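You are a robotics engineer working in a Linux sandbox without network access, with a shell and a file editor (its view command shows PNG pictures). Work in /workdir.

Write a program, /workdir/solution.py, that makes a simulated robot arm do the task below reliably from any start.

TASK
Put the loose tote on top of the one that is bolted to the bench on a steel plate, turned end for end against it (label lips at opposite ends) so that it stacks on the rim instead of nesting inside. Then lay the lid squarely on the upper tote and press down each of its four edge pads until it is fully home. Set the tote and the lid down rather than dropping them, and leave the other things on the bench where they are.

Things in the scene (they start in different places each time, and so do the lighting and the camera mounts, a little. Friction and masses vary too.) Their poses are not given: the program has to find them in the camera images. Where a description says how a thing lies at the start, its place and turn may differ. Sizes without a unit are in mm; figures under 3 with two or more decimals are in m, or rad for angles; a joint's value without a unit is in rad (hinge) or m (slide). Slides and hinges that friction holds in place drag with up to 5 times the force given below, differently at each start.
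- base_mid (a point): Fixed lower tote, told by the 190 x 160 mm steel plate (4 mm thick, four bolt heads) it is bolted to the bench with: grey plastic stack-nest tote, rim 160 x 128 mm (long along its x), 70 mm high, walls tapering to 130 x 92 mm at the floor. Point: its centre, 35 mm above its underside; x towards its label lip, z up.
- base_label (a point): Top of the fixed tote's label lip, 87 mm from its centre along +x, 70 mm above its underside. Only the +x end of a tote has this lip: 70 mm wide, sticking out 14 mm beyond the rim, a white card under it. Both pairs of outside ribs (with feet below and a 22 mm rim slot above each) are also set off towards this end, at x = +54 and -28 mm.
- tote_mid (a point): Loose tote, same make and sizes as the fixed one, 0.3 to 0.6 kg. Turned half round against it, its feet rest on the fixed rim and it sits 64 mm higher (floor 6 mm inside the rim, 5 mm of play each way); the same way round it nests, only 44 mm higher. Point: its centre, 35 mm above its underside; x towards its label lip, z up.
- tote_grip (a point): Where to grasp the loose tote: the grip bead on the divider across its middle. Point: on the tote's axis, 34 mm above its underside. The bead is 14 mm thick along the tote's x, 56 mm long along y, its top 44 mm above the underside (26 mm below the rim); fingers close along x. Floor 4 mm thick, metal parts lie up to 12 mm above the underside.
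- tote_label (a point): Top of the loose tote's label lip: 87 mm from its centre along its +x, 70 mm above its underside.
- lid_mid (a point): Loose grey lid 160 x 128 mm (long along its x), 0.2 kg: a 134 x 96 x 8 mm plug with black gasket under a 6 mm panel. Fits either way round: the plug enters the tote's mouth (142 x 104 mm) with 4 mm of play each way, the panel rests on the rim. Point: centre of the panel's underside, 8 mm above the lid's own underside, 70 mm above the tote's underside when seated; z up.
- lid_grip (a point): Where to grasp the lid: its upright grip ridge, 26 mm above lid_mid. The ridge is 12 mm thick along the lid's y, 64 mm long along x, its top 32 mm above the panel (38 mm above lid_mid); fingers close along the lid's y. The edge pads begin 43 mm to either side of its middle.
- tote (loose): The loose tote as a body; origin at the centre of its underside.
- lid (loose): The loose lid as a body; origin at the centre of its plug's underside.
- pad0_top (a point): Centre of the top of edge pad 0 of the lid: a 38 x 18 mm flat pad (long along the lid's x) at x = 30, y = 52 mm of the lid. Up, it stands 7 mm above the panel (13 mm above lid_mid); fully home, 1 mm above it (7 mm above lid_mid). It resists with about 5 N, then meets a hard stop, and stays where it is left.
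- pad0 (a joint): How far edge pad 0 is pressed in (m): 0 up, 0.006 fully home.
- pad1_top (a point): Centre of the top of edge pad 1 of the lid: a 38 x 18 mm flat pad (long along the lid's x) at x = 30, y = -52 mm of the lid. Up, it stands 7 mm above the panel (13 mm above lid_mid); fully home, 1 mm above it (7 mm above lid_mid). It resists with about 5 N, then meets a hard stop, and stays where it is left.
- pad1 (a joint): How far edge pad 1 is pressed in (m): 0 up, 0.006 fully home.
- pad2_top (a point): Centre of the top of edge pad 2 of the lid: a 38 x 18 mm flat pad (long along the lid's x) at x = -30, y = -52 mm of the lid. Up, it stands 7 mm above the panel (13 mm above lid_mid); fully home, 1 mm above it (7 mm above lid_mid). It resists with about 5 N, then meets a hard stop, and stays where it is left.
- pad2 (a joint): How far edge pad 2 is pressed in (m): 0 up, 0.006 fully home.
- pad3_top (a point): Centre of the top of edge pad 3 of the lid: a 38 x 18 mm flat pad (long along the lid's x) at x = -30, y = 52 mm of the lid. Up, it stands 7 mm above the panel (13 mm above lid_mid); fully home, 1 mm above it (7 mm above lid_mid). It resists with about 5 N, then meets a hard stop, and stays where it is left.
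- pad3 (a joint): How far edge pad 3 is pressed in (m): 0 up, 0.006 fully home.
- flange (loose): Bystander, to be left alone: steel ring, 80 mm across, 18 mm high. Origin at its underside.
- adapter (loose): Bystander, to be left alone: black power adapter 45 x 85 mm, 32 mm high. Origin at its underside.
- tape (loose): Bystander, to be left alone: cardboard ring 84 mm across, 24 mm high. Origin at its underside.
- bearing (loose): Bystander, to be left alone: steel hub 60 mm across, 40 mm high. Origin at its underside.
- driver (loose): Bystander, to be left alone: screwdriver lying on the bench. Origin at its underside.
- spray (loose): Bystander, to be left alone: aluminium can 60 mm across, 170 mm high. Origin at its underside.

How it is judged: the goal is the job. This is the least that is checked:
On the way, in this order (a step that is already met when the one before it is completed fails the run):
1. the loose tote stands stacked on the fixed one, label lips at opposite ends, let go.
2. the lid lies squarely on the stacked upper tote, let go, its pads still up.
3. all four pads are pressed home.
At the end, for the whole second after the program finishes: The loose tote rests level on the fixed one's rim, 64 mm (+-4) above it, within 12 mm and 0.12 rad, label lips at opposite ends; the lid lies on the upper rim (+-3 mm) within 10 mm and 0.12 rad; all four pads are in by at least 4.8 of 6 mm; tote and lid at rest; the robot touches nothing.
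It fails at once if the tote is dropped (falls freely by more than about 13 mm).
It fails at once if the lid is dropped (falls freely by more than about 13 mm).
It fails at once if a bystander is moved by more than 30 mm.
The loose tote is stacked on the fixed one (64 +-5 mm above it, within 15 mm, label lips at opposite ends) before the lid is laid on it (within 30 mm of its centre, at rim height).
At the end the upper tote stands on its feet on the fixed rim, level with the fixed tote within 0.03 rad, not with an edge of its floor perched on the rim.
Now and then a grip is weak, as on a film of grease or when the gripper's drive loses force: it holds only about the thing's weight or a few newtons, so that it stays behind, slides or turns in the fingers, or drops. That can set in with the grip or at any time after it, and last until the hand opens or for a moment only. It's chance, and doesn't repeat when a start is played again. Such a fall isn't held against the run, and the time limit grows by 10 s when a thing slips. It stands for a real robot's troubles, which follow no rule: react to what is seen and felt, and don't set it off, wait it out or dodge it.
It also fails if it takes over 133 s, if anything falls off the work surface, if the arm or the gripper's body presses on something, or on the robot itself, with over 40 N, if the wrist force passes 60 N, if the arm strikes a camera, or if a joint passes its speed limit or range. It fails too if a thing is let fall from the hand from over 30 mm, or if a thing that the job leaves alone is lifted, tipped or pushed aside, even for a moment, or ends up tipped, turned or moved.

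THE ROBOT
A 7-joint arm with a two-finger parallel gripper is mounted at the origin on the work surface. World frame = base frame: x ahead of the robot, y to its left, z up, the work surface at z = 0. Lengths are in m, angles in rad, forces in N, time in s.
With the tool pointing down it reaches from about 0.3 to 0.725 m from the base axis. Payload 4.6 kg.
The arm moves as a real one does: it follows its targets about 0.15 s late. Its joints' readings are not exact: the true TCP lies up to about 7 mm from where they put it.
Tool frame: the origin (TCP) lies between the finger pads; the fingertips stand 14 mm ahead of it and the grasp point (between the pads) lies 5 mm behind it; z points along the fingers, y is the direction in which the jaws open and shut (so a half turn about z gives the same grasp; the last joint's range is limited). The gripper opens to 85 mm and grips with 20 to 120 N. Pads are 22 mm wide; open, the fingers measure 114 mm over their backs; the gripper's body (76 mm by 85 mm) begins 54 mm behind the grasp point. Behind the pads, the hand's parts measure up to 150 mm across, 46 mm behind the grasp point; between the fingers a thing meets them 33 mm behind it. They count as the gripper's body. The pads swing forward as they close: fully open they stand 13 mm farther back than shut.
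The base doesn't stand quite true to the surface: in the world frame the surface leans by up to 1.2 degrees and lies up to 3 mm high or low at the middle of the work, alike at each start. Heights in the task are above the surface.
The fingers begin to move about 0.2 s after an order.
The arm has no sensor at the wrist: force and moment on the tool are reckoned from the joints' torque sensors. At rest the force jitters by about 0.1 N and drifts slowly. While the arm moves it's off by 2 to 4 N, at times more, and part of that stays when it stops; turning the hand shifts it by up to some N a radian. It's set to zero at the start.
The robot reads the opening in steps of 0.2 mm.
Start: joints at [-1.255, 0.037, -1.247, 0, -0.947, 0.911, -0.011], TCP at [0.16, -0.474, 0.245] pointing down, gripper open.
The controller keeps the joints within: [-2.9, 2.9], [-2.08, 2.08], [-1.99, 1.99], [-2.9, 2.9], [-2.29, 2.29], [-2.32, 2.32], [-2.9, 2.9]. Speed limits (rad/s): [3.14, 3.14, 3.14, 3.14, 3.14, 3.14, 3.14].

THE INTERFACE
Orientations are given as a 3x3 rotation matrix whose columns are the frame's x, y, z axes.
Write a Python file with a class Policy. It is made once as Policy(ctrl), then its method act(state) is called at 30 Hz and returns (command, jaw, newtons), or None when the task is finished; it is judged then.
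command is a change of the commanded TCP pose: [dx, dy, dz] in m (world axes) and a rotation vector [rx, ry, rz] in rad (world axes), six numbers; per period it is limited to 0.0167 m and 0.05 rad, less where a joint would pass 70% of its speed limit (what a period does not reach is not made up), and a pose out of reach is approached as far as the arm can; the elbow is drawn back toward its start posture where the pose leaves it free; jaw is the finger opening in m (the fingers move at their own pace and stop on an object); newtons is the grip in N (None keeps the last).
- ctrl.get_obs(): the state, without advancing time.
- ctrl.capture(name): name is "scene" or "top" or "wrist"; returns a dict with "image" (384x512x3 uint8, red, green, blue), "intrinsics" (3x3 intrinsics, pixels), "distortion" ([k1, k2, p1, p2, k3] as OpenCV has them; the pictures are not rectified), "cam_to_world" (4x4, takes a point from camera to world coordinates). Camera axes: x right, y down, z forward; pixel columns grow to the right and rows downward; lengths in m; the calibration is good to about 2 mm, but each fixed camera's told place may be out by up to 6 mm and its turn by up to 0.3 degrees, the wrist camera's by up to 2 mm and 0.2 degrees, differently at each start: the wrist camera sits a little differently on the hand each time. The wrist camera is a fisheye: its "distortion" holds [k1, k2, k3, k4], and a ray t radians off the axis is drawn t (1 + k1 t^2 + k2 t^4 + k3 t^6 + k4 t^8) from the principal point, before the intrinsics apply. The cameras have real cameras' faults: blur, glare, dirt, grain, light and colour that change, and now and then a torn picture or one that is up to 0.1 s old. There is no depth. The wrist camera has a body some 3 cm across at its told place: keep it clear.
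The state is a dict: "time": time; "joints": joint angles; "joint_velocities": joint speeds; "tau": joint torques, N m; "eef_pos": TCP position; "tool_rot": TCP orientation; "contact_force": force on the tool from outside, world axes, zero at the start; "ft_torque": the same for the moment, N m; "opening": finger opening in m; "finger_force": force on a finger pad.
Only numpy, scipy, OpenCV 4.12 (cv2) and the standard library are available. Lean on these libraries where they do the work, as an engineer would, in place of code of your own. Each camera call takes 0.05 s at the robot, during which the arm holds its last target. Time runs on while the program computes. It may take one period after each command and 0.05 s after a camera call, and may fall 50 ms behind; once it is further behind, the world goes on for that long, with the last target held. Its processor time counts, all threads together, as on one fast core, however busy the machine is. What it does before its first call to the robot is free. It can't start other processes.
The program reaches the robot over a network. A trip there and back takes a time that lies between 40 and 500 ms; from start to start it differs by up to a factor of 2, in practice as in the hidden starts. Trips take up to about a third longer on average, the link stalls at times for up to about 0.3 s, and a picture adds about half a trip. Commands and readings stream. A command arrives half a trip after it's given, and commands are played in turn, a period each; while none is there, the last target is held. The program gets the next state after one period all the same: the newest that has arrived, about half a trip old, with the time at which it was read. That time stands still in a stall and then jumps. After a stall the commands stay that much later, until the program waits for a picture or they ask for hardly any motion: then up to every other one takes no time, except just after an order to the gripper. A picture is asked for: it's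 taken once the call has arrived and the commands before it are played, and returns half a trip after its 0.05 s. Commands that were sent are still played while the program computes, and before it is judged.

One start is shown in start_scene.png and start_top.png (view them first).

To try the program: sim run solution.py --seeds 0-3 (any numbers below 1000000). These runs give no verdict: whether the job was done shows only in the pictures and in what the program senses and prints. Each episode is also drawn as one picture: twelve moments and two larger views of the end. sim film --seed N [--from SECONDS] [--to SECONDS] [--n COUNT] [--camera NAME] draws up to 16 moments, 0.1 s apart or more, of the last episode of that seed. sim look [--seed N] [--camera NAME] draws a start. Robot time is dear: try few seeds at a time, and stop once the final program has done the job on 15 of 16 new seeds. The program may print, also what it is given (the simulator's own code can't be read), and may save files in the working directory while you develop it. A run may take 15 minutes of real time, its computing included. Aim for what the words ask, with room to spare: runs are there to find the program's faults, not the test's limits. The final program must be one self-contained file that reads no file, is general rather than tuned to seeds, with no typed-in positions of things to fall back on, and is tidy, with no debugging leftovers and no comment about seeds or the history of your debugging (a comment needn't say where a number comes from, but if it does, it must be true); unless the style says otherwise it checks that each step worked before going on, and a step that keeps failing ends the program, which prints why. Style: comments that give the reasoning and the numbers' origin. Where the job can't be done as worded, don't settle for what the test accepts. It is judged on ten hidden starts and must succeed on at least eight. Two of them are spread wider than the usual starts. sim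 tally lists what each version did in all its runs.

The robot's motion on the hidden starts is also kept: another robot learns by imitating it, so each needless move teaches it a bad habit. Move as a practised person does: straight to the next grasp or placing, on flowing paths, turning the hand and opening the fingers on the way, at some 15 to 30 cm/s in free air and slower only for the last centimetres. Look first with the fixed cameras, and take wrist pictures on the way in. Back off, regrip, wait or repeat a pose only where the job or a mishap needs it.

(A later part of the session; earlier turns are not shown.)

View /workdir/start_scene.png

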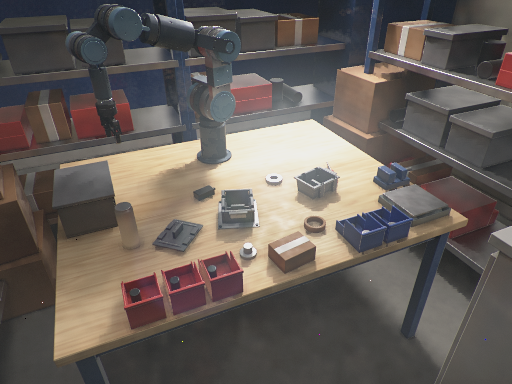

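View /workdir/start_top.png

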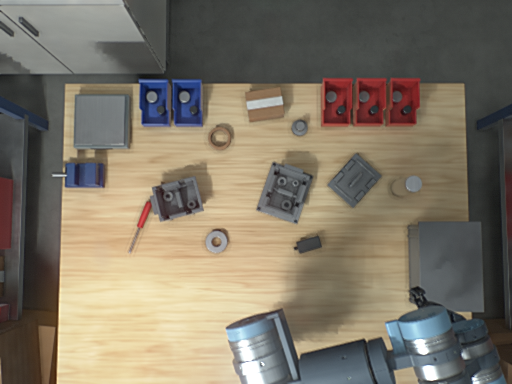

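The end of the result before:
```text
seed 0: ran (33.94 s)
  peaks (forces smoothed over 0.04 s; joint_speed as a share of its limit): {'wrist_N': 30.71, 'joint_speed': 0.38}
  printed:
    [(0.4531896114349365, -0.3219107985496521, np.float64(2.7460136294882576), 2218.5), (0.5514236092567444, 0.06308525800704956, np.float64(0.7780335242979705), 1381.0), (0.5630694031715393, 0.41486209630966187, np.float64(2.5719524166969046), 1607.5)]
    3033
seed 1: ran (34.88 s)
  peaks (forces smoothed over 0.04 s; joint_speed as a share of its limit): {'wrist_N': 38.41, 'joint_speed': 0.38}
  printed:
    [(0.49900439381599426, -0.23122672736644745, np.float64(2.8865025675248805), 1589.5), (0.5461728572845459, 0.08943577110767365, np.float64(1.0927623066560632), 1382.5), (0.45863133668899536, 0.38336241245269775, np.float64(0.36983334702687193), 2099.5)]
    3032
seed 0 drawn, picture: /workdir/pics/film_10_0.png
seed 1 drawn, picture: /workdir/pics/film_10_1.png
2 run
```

```bash
cd /workdir; cat > v3.py <<'E'
import pickle,cv2,numpy as np
np.set_printoptions(precision=4,suppress=True,linewidth=160)
for nm,f in (('a','3033'),('b','3032')):
    log,caps=pickle.load(open('data/s_%s.pkl'%f,'rb'))
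    w=[cv2.resize((255*(c[1]['image'][...,::-1]/255)**0.75).astype(np.uint8),None,fx=1.75,fy=1.75,interpolation=cv2.INTER_CUBIC) for c in caps if c[0]=='wrist']
    cv2.imwrite('pics/%s.png'%nm,np.vstack([np.hstack(w[i:i+2]) for i in range(0,6,2)]))
    for c in caps[2:]: print(c[2]['eef_pos']-c[3],c[2]['joints'],c[2]['contact_force'],c[2]['opening'])
    for st,p,R in log[-85::2]: print(round(st['time'],3),(1000*p[2]).round(2),(1000*st['eef_pos'][2]).round(2),st['contact_force'].round(1),st['finger_force'],st['opening'])
E
python3 v3.py
```

View /workdir/pics/a.png

View /workdir/pics/b.png

View /workdir/pics/film_10_0.png

```text
[-0.0001 -0.0002  0.0002] [-0.6282  0.2073 -1.1775  0.0001 -0.8509  0.9055 -0.2324] [-6.8772 -1.397  -1.227 ] 0.050064
[ 0.     -0.0001  0.0003] [-0.6276  0.2247 -1.3038 -0.0004 -0.8262  0.7868  1.3384] [ 3.0443 -1.2953  0.5981] 0.050064
[-0.0001 -0.0003  0.0001] [ 0.1032  0.2045 -1.1803  0.     -0.853   0.9036 -0.6746] [-9.9504 -8.8342 -2.463 ] 0.050064
[0.     0.0001 0.0003] [ 0.1038  0.2215 -1.307   0.0002 -0.8278  0.7849  0.8963] [-3.8622  1.288   0.1506] 0.050064
[ 0.0001 -0.0002  0.0004] [ 0.6268  0.7209 -0.6069 -0.0005 -0.57    1.2433  1.1965] [-5.9405  0.0999 -1.3282] 0.050064
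[-0.     -0.      0.0002] [ 0.627   0.7121 -0.7532 -0.0002 -0.5745  1.1012 -0.3742] [-5.762  -9.0337 -0.4241] 0.050064
[ 0.     -0.0001  0.0002] [ 0.6905 -0.0895 -1.8149 -0.     -0.9212  0.4944 -0.0096] [-8.473  -7.1144  0.0514] 0.0
29.425 22.7 24.24 [-8.1 -7.4 -0.7] 0.0 0.0
29.492 22.5 24.04 [-7.9 -7.6 -0.4] 0.0 0.0
29.517 22.3 23.98 [-8.3 -7.5 -0.3] 0.0 0.0
29.583 22.1 23.8 [-8.8 -7.1 -0.6] 0.0 0.0
29.683 21.9 23.51 [-7.9 -7.2 -1.1] 0.0 0.0
29.75 21.7 23.31 [-7.7 -7.  -1. ] 0.0 0.0
29.792 21.5 23.18 [-8.2 -6.4 -0.8] 0.0 0.0
29.867 21.3 22.96 [-8.3 -6.6 -0.5] 0.0 0.0
29.933 21.1 22.75 [-8.5 -6.5 -0.4] 0.0 0.0
30.0 20.9 22.52 [-8.3 -6.5 -0.4] 0.0 0.0
30.083 20.7 22.25 [-7.8 -7.2 -0.2] 0.0 0.0
30.15 20.5 22.05 [-7.9 -6.8  0.2] 0.0 0.0
30.15 20.3 22.05 [-7.9 -6.8  0.2] 0.0 0.0
30.15 20.1 22.05 [-7.9 -6.8  0.2] 0.0 0.0
30.342 19.9 21.56 [-7.4 -6.7  0. ] 0.0 0.0
30.408 19.7 21.37 [-7.2 -6.8 -0.2] 0.0 0.0
30.475 19.5 21.24 [-7.  -7.  -0.2] 0.0 0.0
30.542 19.3 21.16 [-7.  -7.   0.1] 0.0 0.0
30.625 19.1 20.92 [-7.2 -7.   0. ] 0.0 0.0
30.692 18.9 20.6 [-7.3 -6.9  0.5] 0.0 0.0
30.758 18.7 20.29 [-8.  -6.6  3. ] 0.9635580464964733 0.0
30.825 18.7 20.22 [-9.1 -7.7  8.8] 3.7821532040834427 0.0
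30.875 18.7 20.19 [-9.9 -8.3 11.8] 5.234987265430391 0.0
30.933 18.7 20.16 [-10.9  -8.8  15. ] 6.91739356610924 0.0
30.992 18.7 20.13 [-11.7  -9.7  18.5] 8.646273538470268 0.0
31.083 18.7 20.1 [-13.2 -10.7  24.2] 11.541539803147316 0.0
31.15 18.7 20.08 [-14.  -11.5  28.4] 13.538606073707342 0.0
31.192 18.7 20.07 [-14.2 -11.7  29.4] 14.155592964962125 0.0
31.242 18.7 20.06 [-14.5 -11.7  30. ] 14.477937938645482 0.0
31.317 18.7 20.06 [-14.6 -11.9  30.5] 14.657868314534426 0.0
31.392 18.7 20.06 [-14.8 -12.   30.6] 14.70546425320208 0.0
31.458 18.7 20.07 [-14.8 -12.1  30.5] 14.709244575351477 0.0
31.525 18.7 20.07 [-14.7 -12.1  30.3] 14.71064762212336 0.0
31.617 18.7 20.07 [-14.8 -12.3  30.5] 14.718658598139882 0.0
31.675 18.7 20.07 [-14.9 -12.2  30.5] 14.712513713166118 0.0
31.733 18.7 20.06 [-14.7 -12.1  30.7] 14.715630831196904 0.0
31.817 21.47 20.07 [-14.8 -12.2  30.7] 14.722300646826625 0.0
31.817 28.61 20.07 [-14.8 -12.2  30.7] 14.722300646826625 0.0
31.817 38.38 20.07 [-14.8 -12.2  30.7] 14.722300646826625 0.0
31.975 49.02 20.06 [-15.  -12.3  30.6] 14.725272115319967 0.0
32.042 58.79 20.07 [-14.9 -12.2  30.4] 14.72467546351254 0.0
32.108 65.93 20.07 [-15.  -12.3  30.5] 14.726019194349647 0.0
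32.158 68.7 20.06 [-15.  -12.2  30.7] 14.72619622014463 0.0
[-0.     -0.0002  0.0002] [-0.4446  0.1885 -1.1964  0.0001 -0.86    0.8962 -0.1893] [ 1.2527  3.8526 -0.0948] 0.050064
[ 0.     -0.0001  0.0003] [-0.444   0.2061 -1.323  -0.0004 -0.8346  0.7778  1.3817] [-2.6515 -0.2401  1.297 ] 0.050064
[-0.     -0.0003  0.0002] [ 0.1515  0.1996 -1.1852  0.0002 -0.8554  0.9012 -0.941 ] [-2.4319  8.2637  2.1041] 0.050064
[-0.      0.0001  0.0002] [ 0.1521  0.2164 -1.3124  0.0003 -0.8301  0.7823  0.63  ] [2.2303 2.5536 0.2677] 0.050064
[ 0.0001 -0.0003  0.0002] [ 0.6865  0.3431 -1.0364 -0.0004 -0.784   0.9777  0.3169] [ 2.3413  4.6283 -0.4328] 0.050064
[-0.0001  0.0001  0.0003] [ 0.6868  0.3573 -1.1623  0.0004 -0.7654  0.856  -1.2541] [-4.2998  8.2163  1.3626] 0.050064
[ 0.0001 -0.0001  0.0002] [ 0.6904 -0.0875 -1.8123 -0.0001 -0.9268  0.4893 -0.0096] [0.6654 8.4164 0.0489] 0.0
30.375 22.4 24.18 [0.2 9.1 0.6] 0.0 0.0
30.442 22.2 23.97 [0.9 9.7 0.2] 0.0 0.0
30.508 22.0 23.77 [ 1.1 10.   0.2] 0.0 0.0
30.533 21.8 23.69 [ 0.8 10.1  0.3] 0.0 0.0
30.6 21.6 23.49 [ 1.  10.   0.1] 0.0 0.0
30.708 21.4 23.16 [ 0.6 10.1  0.2] 0.0 0.0
30.783 21.2 22.94 [ 0.7 10.2  0.2] 0.0 0.0
30.833 21.0 22.8 [1.3 9.7 0.6] 0.0 0.0
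30.9 20.8 22.59 [1.  9.3 0. ] 0.0 0.0
30.983 20.6 22.35 [1.4 9.  0.5] 0.0 0.0
31.042 20.4 22.18 [0.9 8.8 0.1] 0.0 0.0
31.108 20.2 22.0 [0.9 9.3 0. ] 0.0 0.0
31.175 20.0 21.77 [0.5 9.  0.2] 0.0 0.0
31.242 19.8 21.54 [0.3 8.6 0.3] 0.0 0.0
31.267 19.6 21.46 [0.4 8.6 0.5] 0.0 0.0
31.333 19.4 21.25 [ 0.2  8.1 -0. ] 0.0 0.0
31.442 19.2 20.92 [0.2 7.9 0.7] 0.0 0.0
31.5 19.0 20.75 [-0.   7.2  0.6] 0.0 0.0
31.575 18.8 20.52 [-0.5  7.6  0.6] 0.0 0.0
31.642 18.6 20.34 [-0.6  8.   1.3] 0.2858904615754909 0.0
31.7 18.4 20.25 [-1.8  7.5  5.3] 2.350573497824371 0.0
31.75 18.4 20.22 [-2.4  7.   7.9] 3.7879589782096446 0.0
31.8 18.4 20.18 [-3.4  6.7 10.8] 5.312053395900875 0.0
31.858 18.4 20.16 [-4.6  5.9 14.6] 7.04961406532675 0.0
31.908 18.4 20.14 [-5.   5.8 17.4] 8.59112496022135 0.0
31.967 18.4 20.11 [-5.9  5.1 21.2] 10.40907918009907 0.0
32.033 18.4 20.09 [-7.   4.2 25.4] 12.547501232475042 0.0
32.167 18.4 20.04 [-9.2  2.9 33.9] 16.748047387227416 0.0
32.233 18.4 20.03 [-9.7  2.1 35.5] 17.545796558260918 0.0
32.292 18.4 20.03 [-9.9  1.9 35.9] 17.76999863795936 0.0
32.358 18.4 20.03 [-10.2   1.9  36.1] 17.854279289022088 0.0
32.425 18.4 20.03 [-10.1   1.9  36. ] 17.872191974893212 0.0
32.508 18.4 20.03 [-10.3   1.8  36.3] 17.873361837118864 0.0
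32.575 18.4 20.03 [-10.2   1.8  36.1] 17.878255527466536 0.0
32.633 18.4 20.03 [-10.4   1.6  36.1] 17.884753458201885 0.0
32.692 18.4 20.03 [-10.6   1.5  36. ] 17.88563020527363 0.0
32.758 21.17 20.02 [-10.7   1.6  37. ] 18.318929923698306 0.0
32.842 28.31 20.03 [-10.8   1.5  37.1] 18.412082819268107 0.0
32.875 38.08 20.03 [-10.8   1.6  37.2] 18.40929340571165 0.0
32.942 48.72 20.02 [-10.6   1.7  37.2] 18.410066328942776 0.0
33.042 58.49 20.03 [-10.7   1.4  37. ] 18.410663092508912 0.0
33.083 65.63 20.03 [-10.8   1.5  37.1] 18.410219633951783 0.0
33.117 68.4 20.03 [-10.8   1.6  37.1] 18.413059869781137 0.0
```

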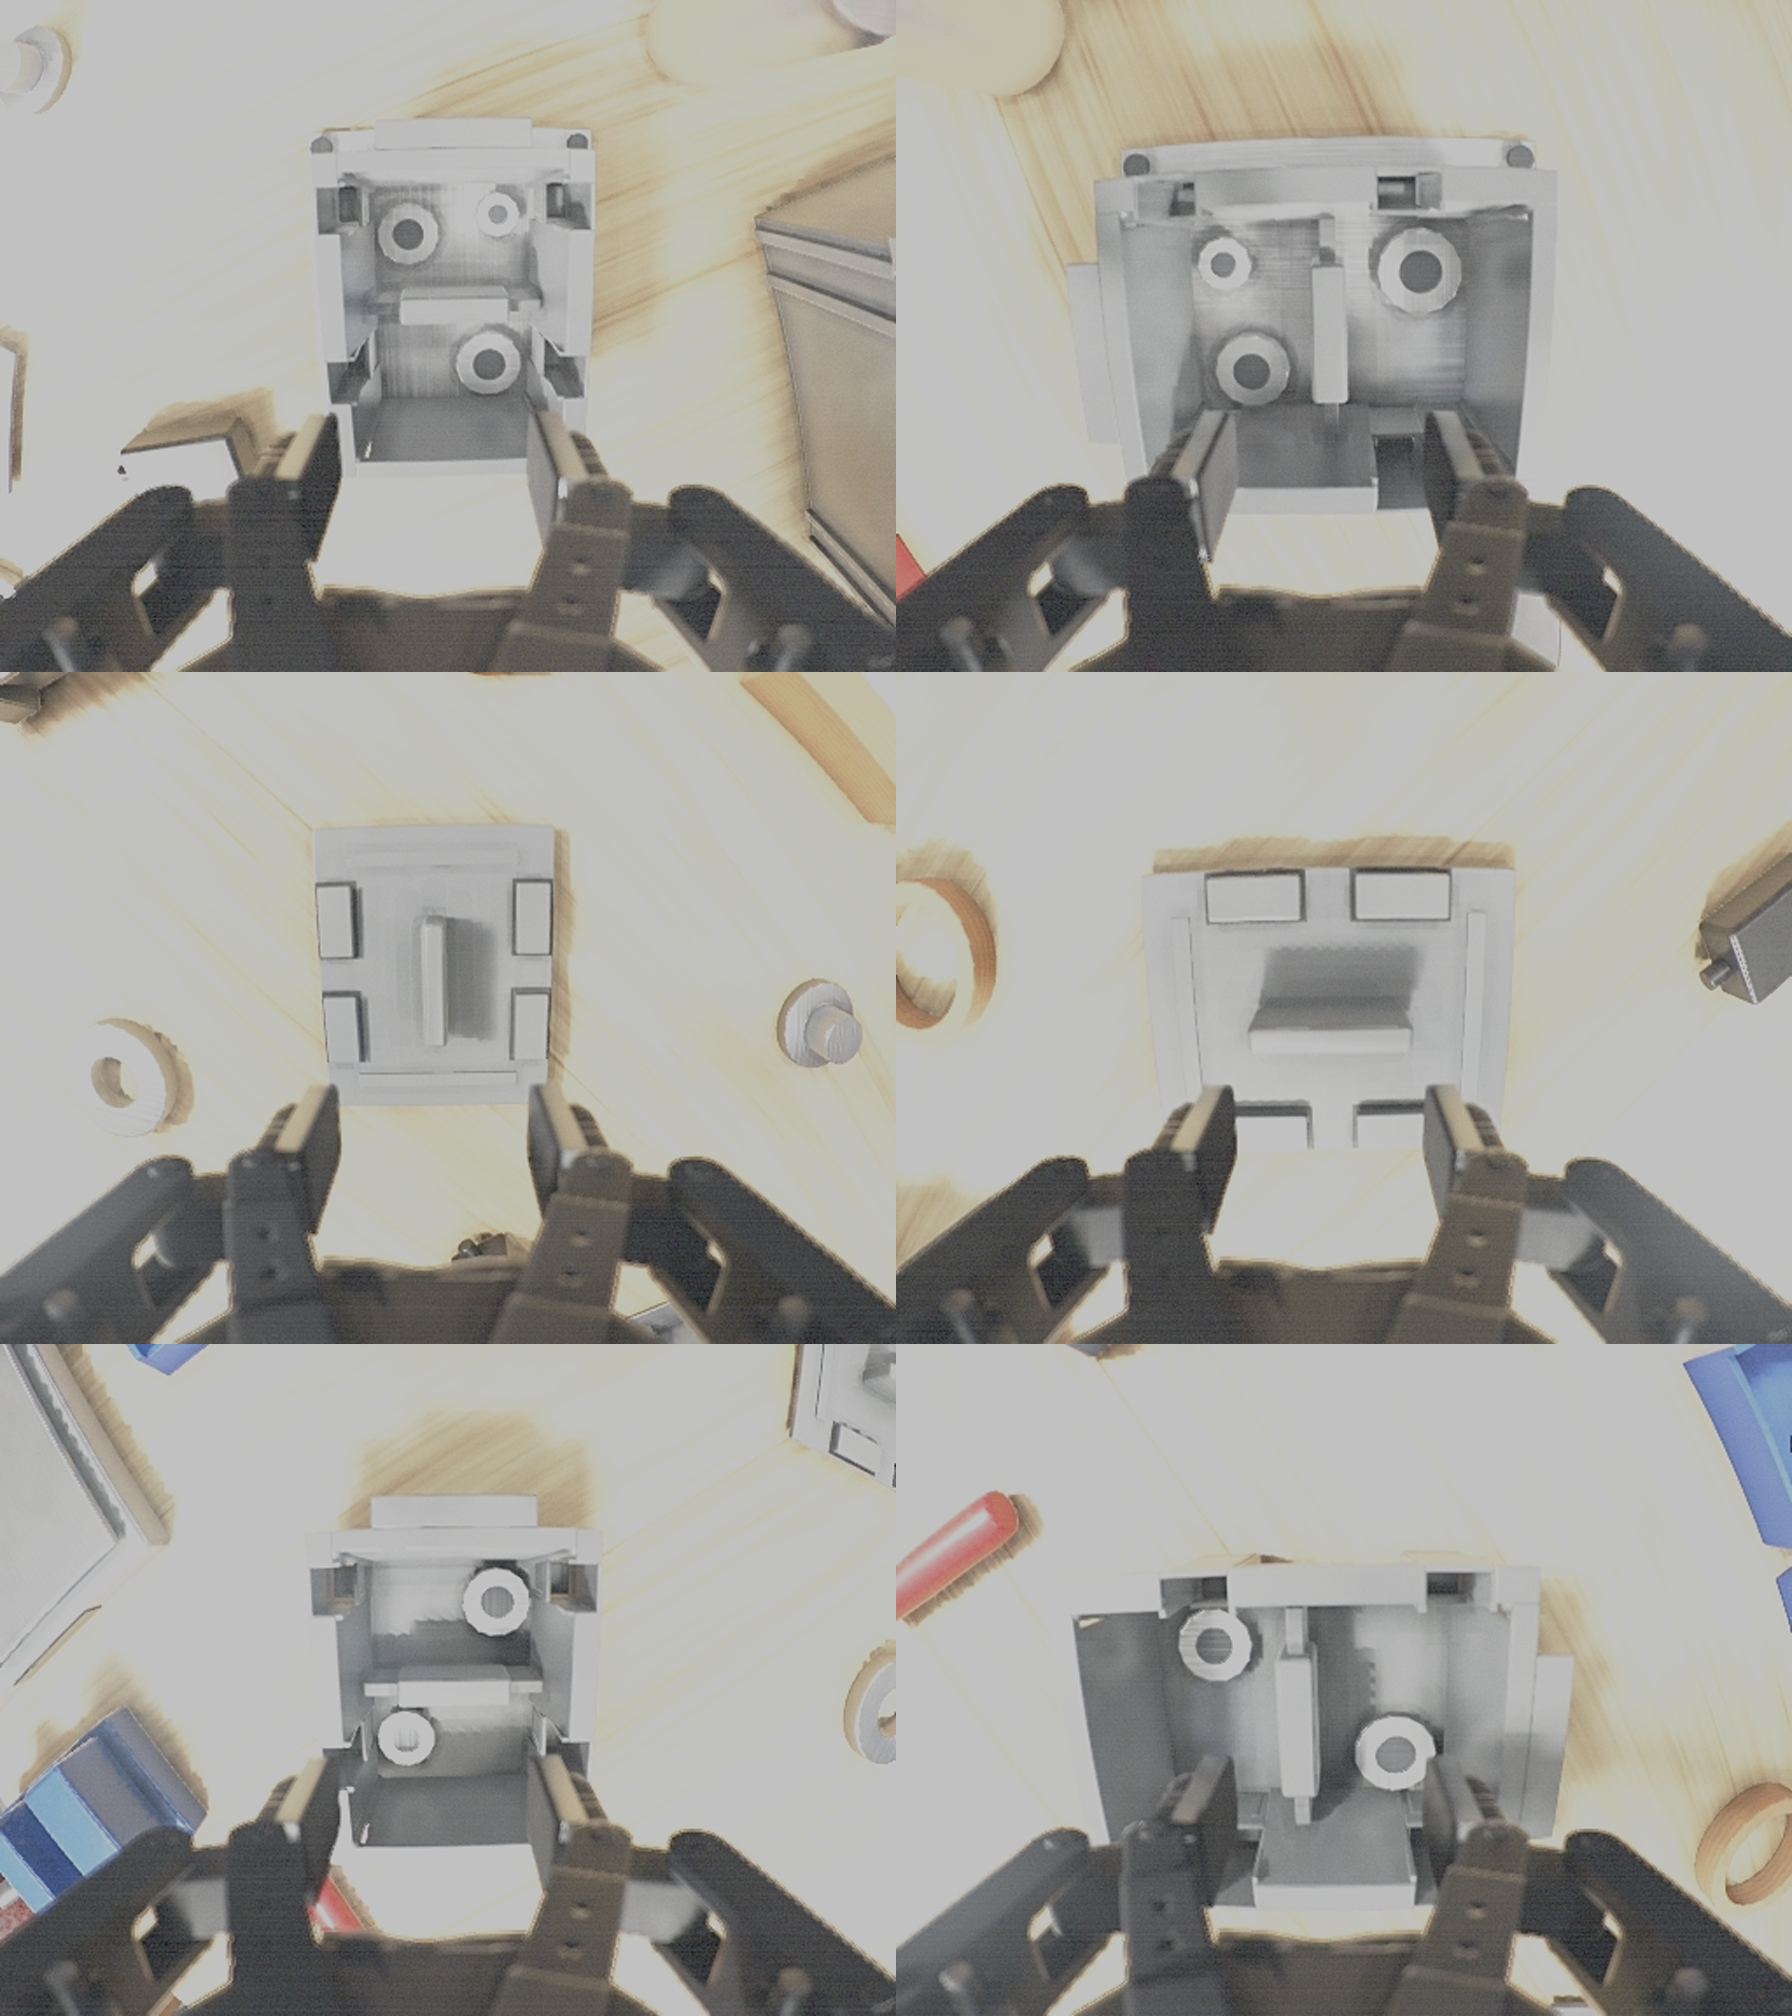

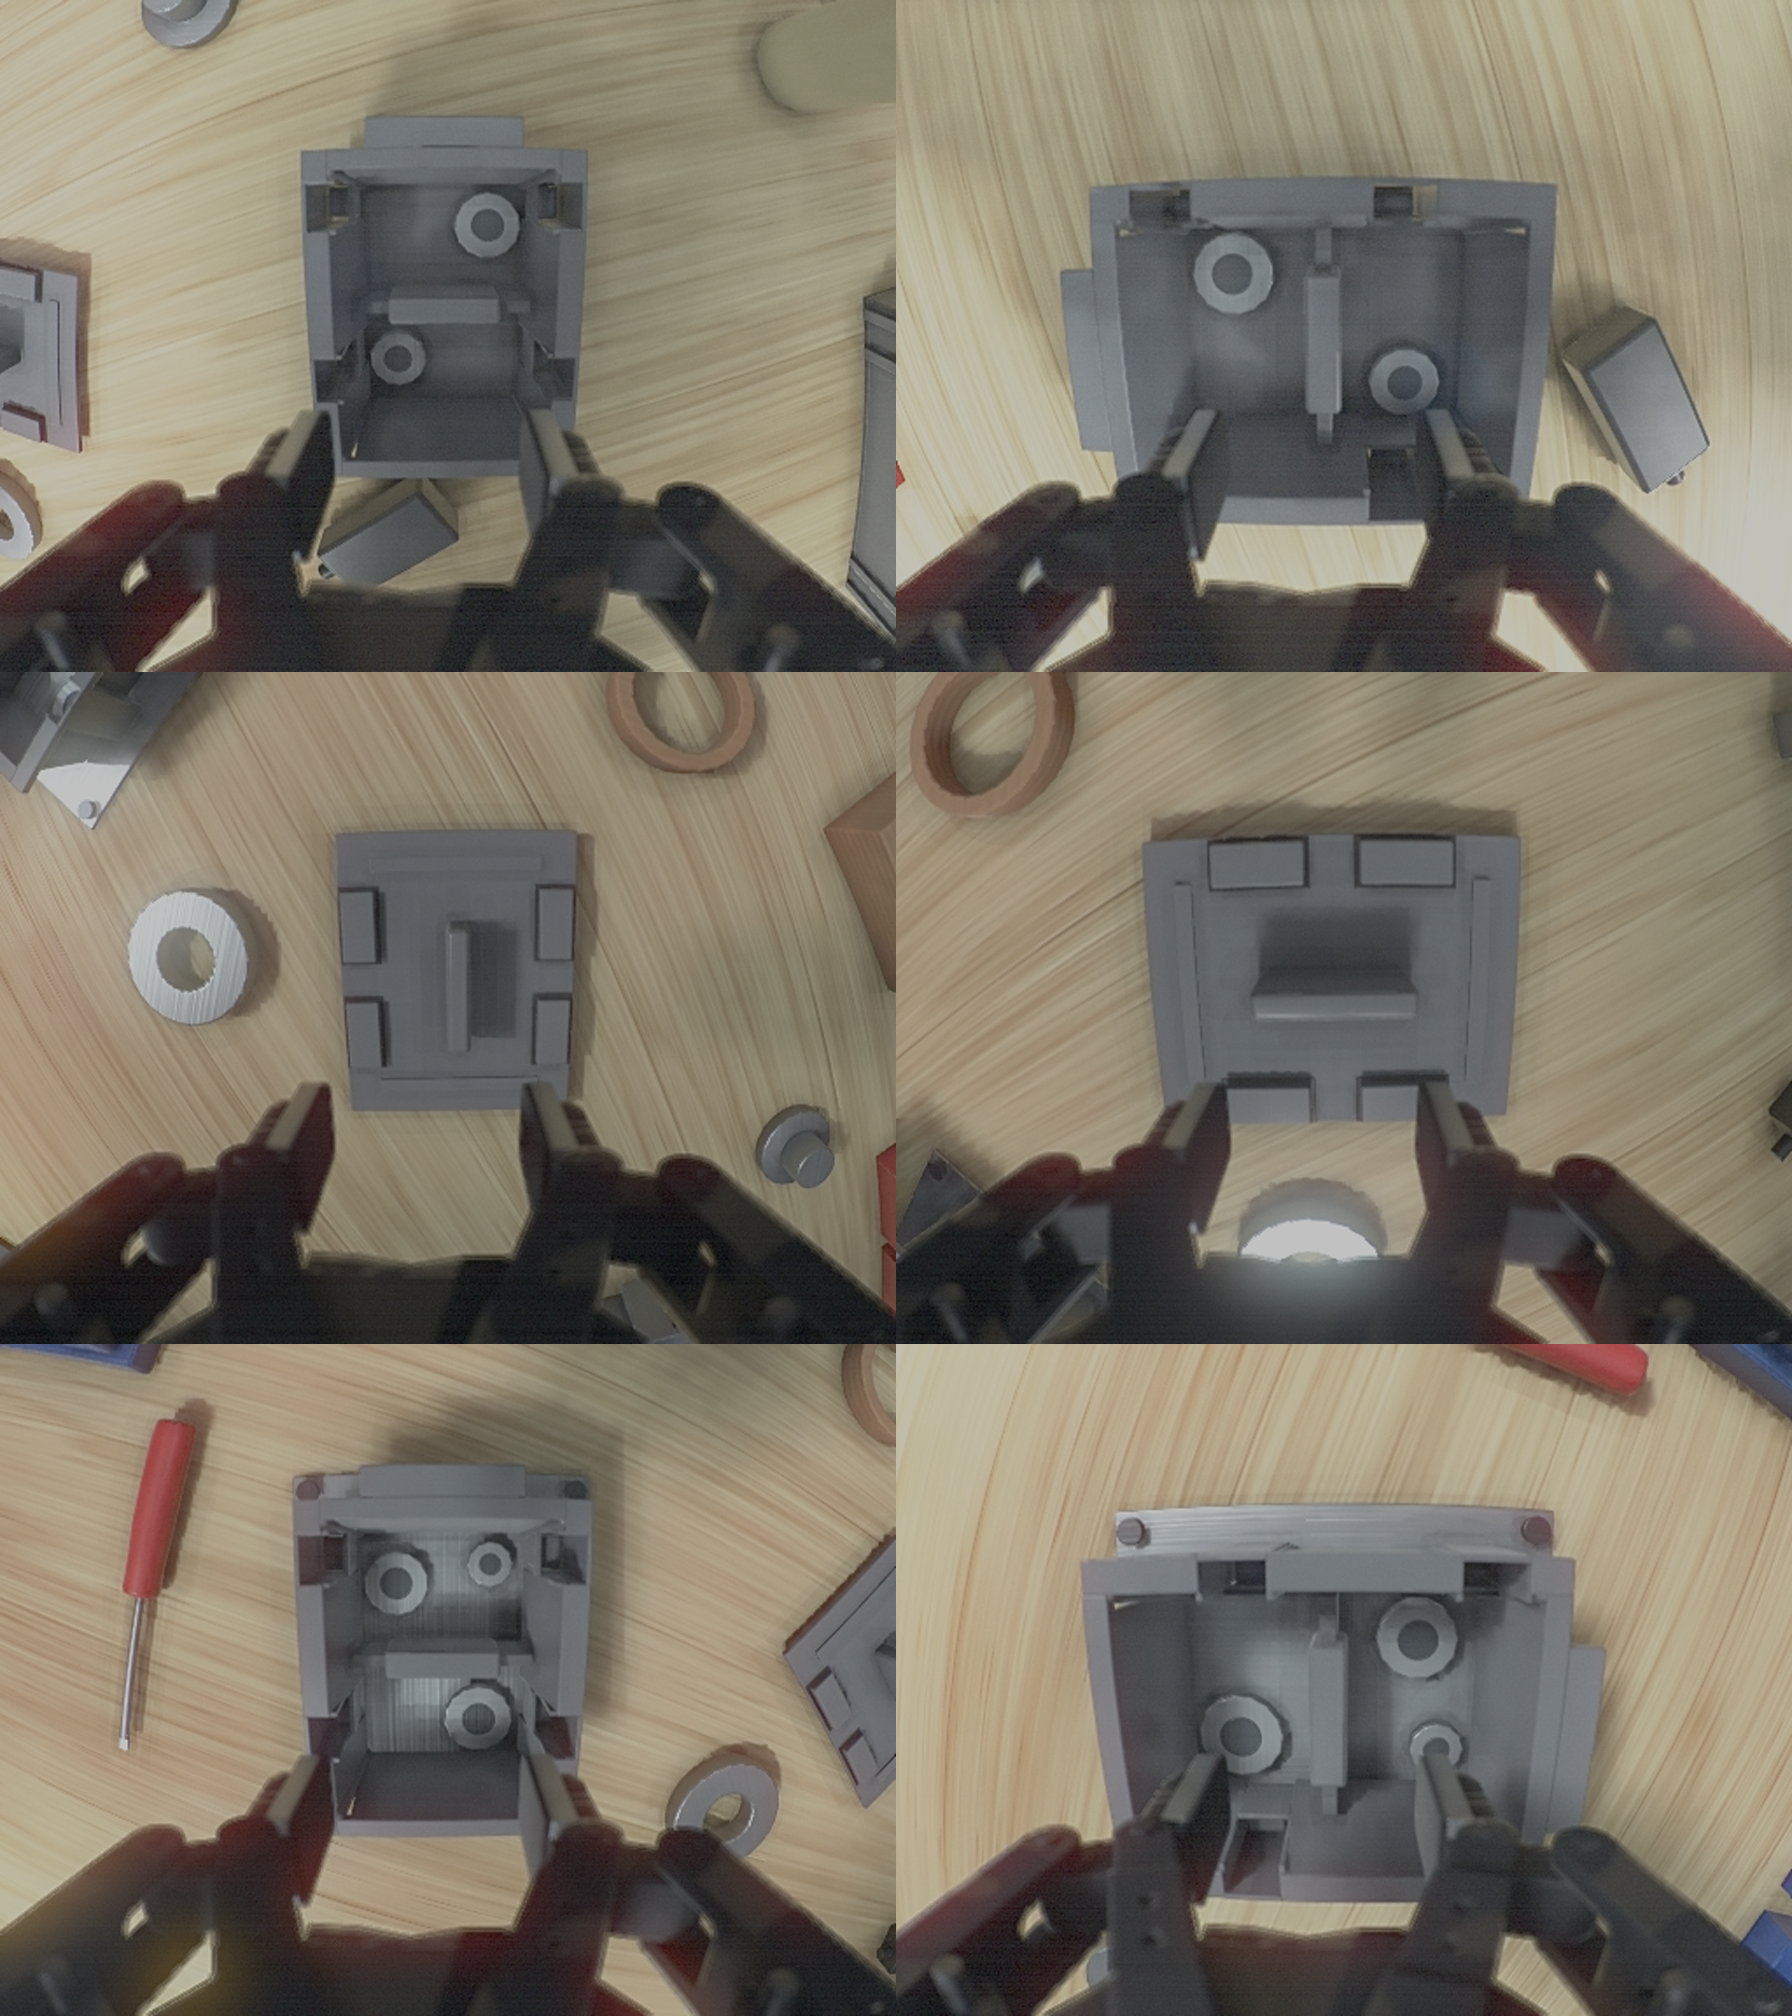

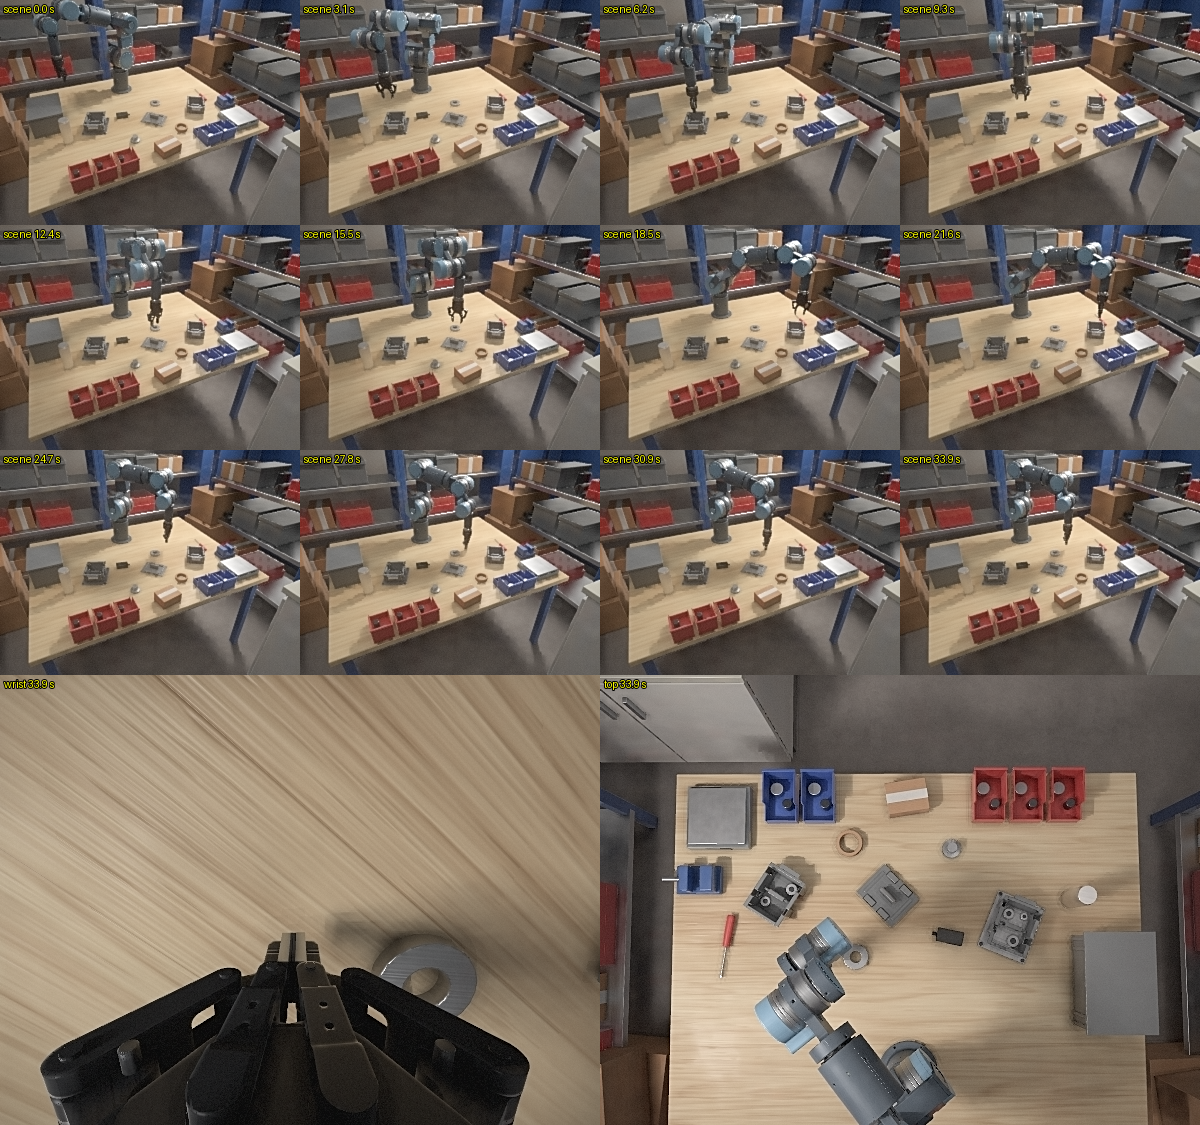

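```bash
cd /workdir; cat > v4.py <<'E'
import pickle,cv2,numpy as np
from scipy.optimize import least_squares
from scipy.spatial.transform import Rotation as Rot
def proj(c,P):
    T=c['cam_to_world'];Q=(P-T[:3,3])@T[:3,:3]
    return cv2.fisheye.projectPoints(Q.reshape(-1,1,3),np.zeros(3),np.zeros(3),c['intrinsics'],c['distortion'])[0].reshape(-1,2)
log,caps=pickle.load(open('data/s_3032.pkl','rb'))
W=[c[1] for c in caps if c[0]=='wrist']
out=[]
# hand-picked corners (in the 1.75x picture) just to rectify and measure details
for i,px,P in ((0,[(301,151),(588,150),(576,420),(365,117),(524,117),(340,476)],[(80,64,0),(80,-64,0),(-55,-64,0),(94,35,0),(94,-35,0),(-80,61,0)]),
  (1,[(1090-896,186),(1557-896,184),(1061-896,270),(1082-896,448)],[(80,-64,0),(-80,-64,0),(94,-35,0),(94,35,0)]),
  (2,[(335,834-672),(578,830-672),(352,1110-672),(570,1108-672)],[(80,64,0),(80,-64,0),(-80,64,0),(-80,-64,0)]),
  (3,[(1143-896,842-672),(1521-896,836-672),(1507-896,1113-672)],[(80,-64,0),(-80,-64,0),(-80,64,0)]),
  (5,[(1081-896,1560-1344),(1575-896,1558-1344),(1606-896,1648-1344)],[(-80,64,0),(80,64,0),(94,35,0)]),):
    c=W[i];px=(np.array(px)+.5)/1.75-.5;P=np.array(P)/1000
    best=None
    for y0 in range(6):
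        f=lambda q:(proj(c,Rot.from_rotvec([0,0,q[3]]).apply(P)+q[:3])-px).ravel()
        r=least_squares(f,[*c['cam_to_world'][:2,3],0.05,y0])
        if best is None or r.cost<best.cost:best=r
    q=best.x;print(q,best.cost)
    g=np.stack(np.meshgrid(np.arange(-110,110,.25),-np.arange(-90,90,.25),[0]),-1).reshape(-1,3)/1000
    uv=proj(c,Rot.from_rotvec([0,0,q[3]]).apply(g)+q[:3]).reshape(720,880,2).astype(np.float32)
    im=cv2.remap(c['image'][...,::-1],uv,None,cv2.INTER_CUBIC);im=np.clip((im-30.)*2,0,255).astype(np.uint8)
    for x in range(-100,101,10):
        cv2.circle(im,(440+4*x,360),1,(0,0,255),-1)
        for y in range(-80,81,10):cv2.circle(im,(440+4*x,360+4*y),1,(0,0,255),-1)
    out.append(im)
out.append(out[0]*0)
cv2.imwrite('pics/a.png',np.vstack([np.hstack(out[i:i+2]) for i in range(0,6,2)]))
E
python3 v4.py
```

View /workdir/pics/a.png

```text
[ 0.49921643 -0.23714394  0.06521305 -0.2306109 ] 15.866821740104088
[ 0.50139438 -0.23611647  0.06888872 -0.25573282] 0.615090063270957
[0.55506475 0.08263612 0.01904763 1.10888483] 1.3660394520563823
[0.5556486  0.08439035 0.01713784 1.11151709] 0.5967982672631199
[0.45922556 0.37789897 0.08124818 0.36641346] 0.18561797331714938
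```

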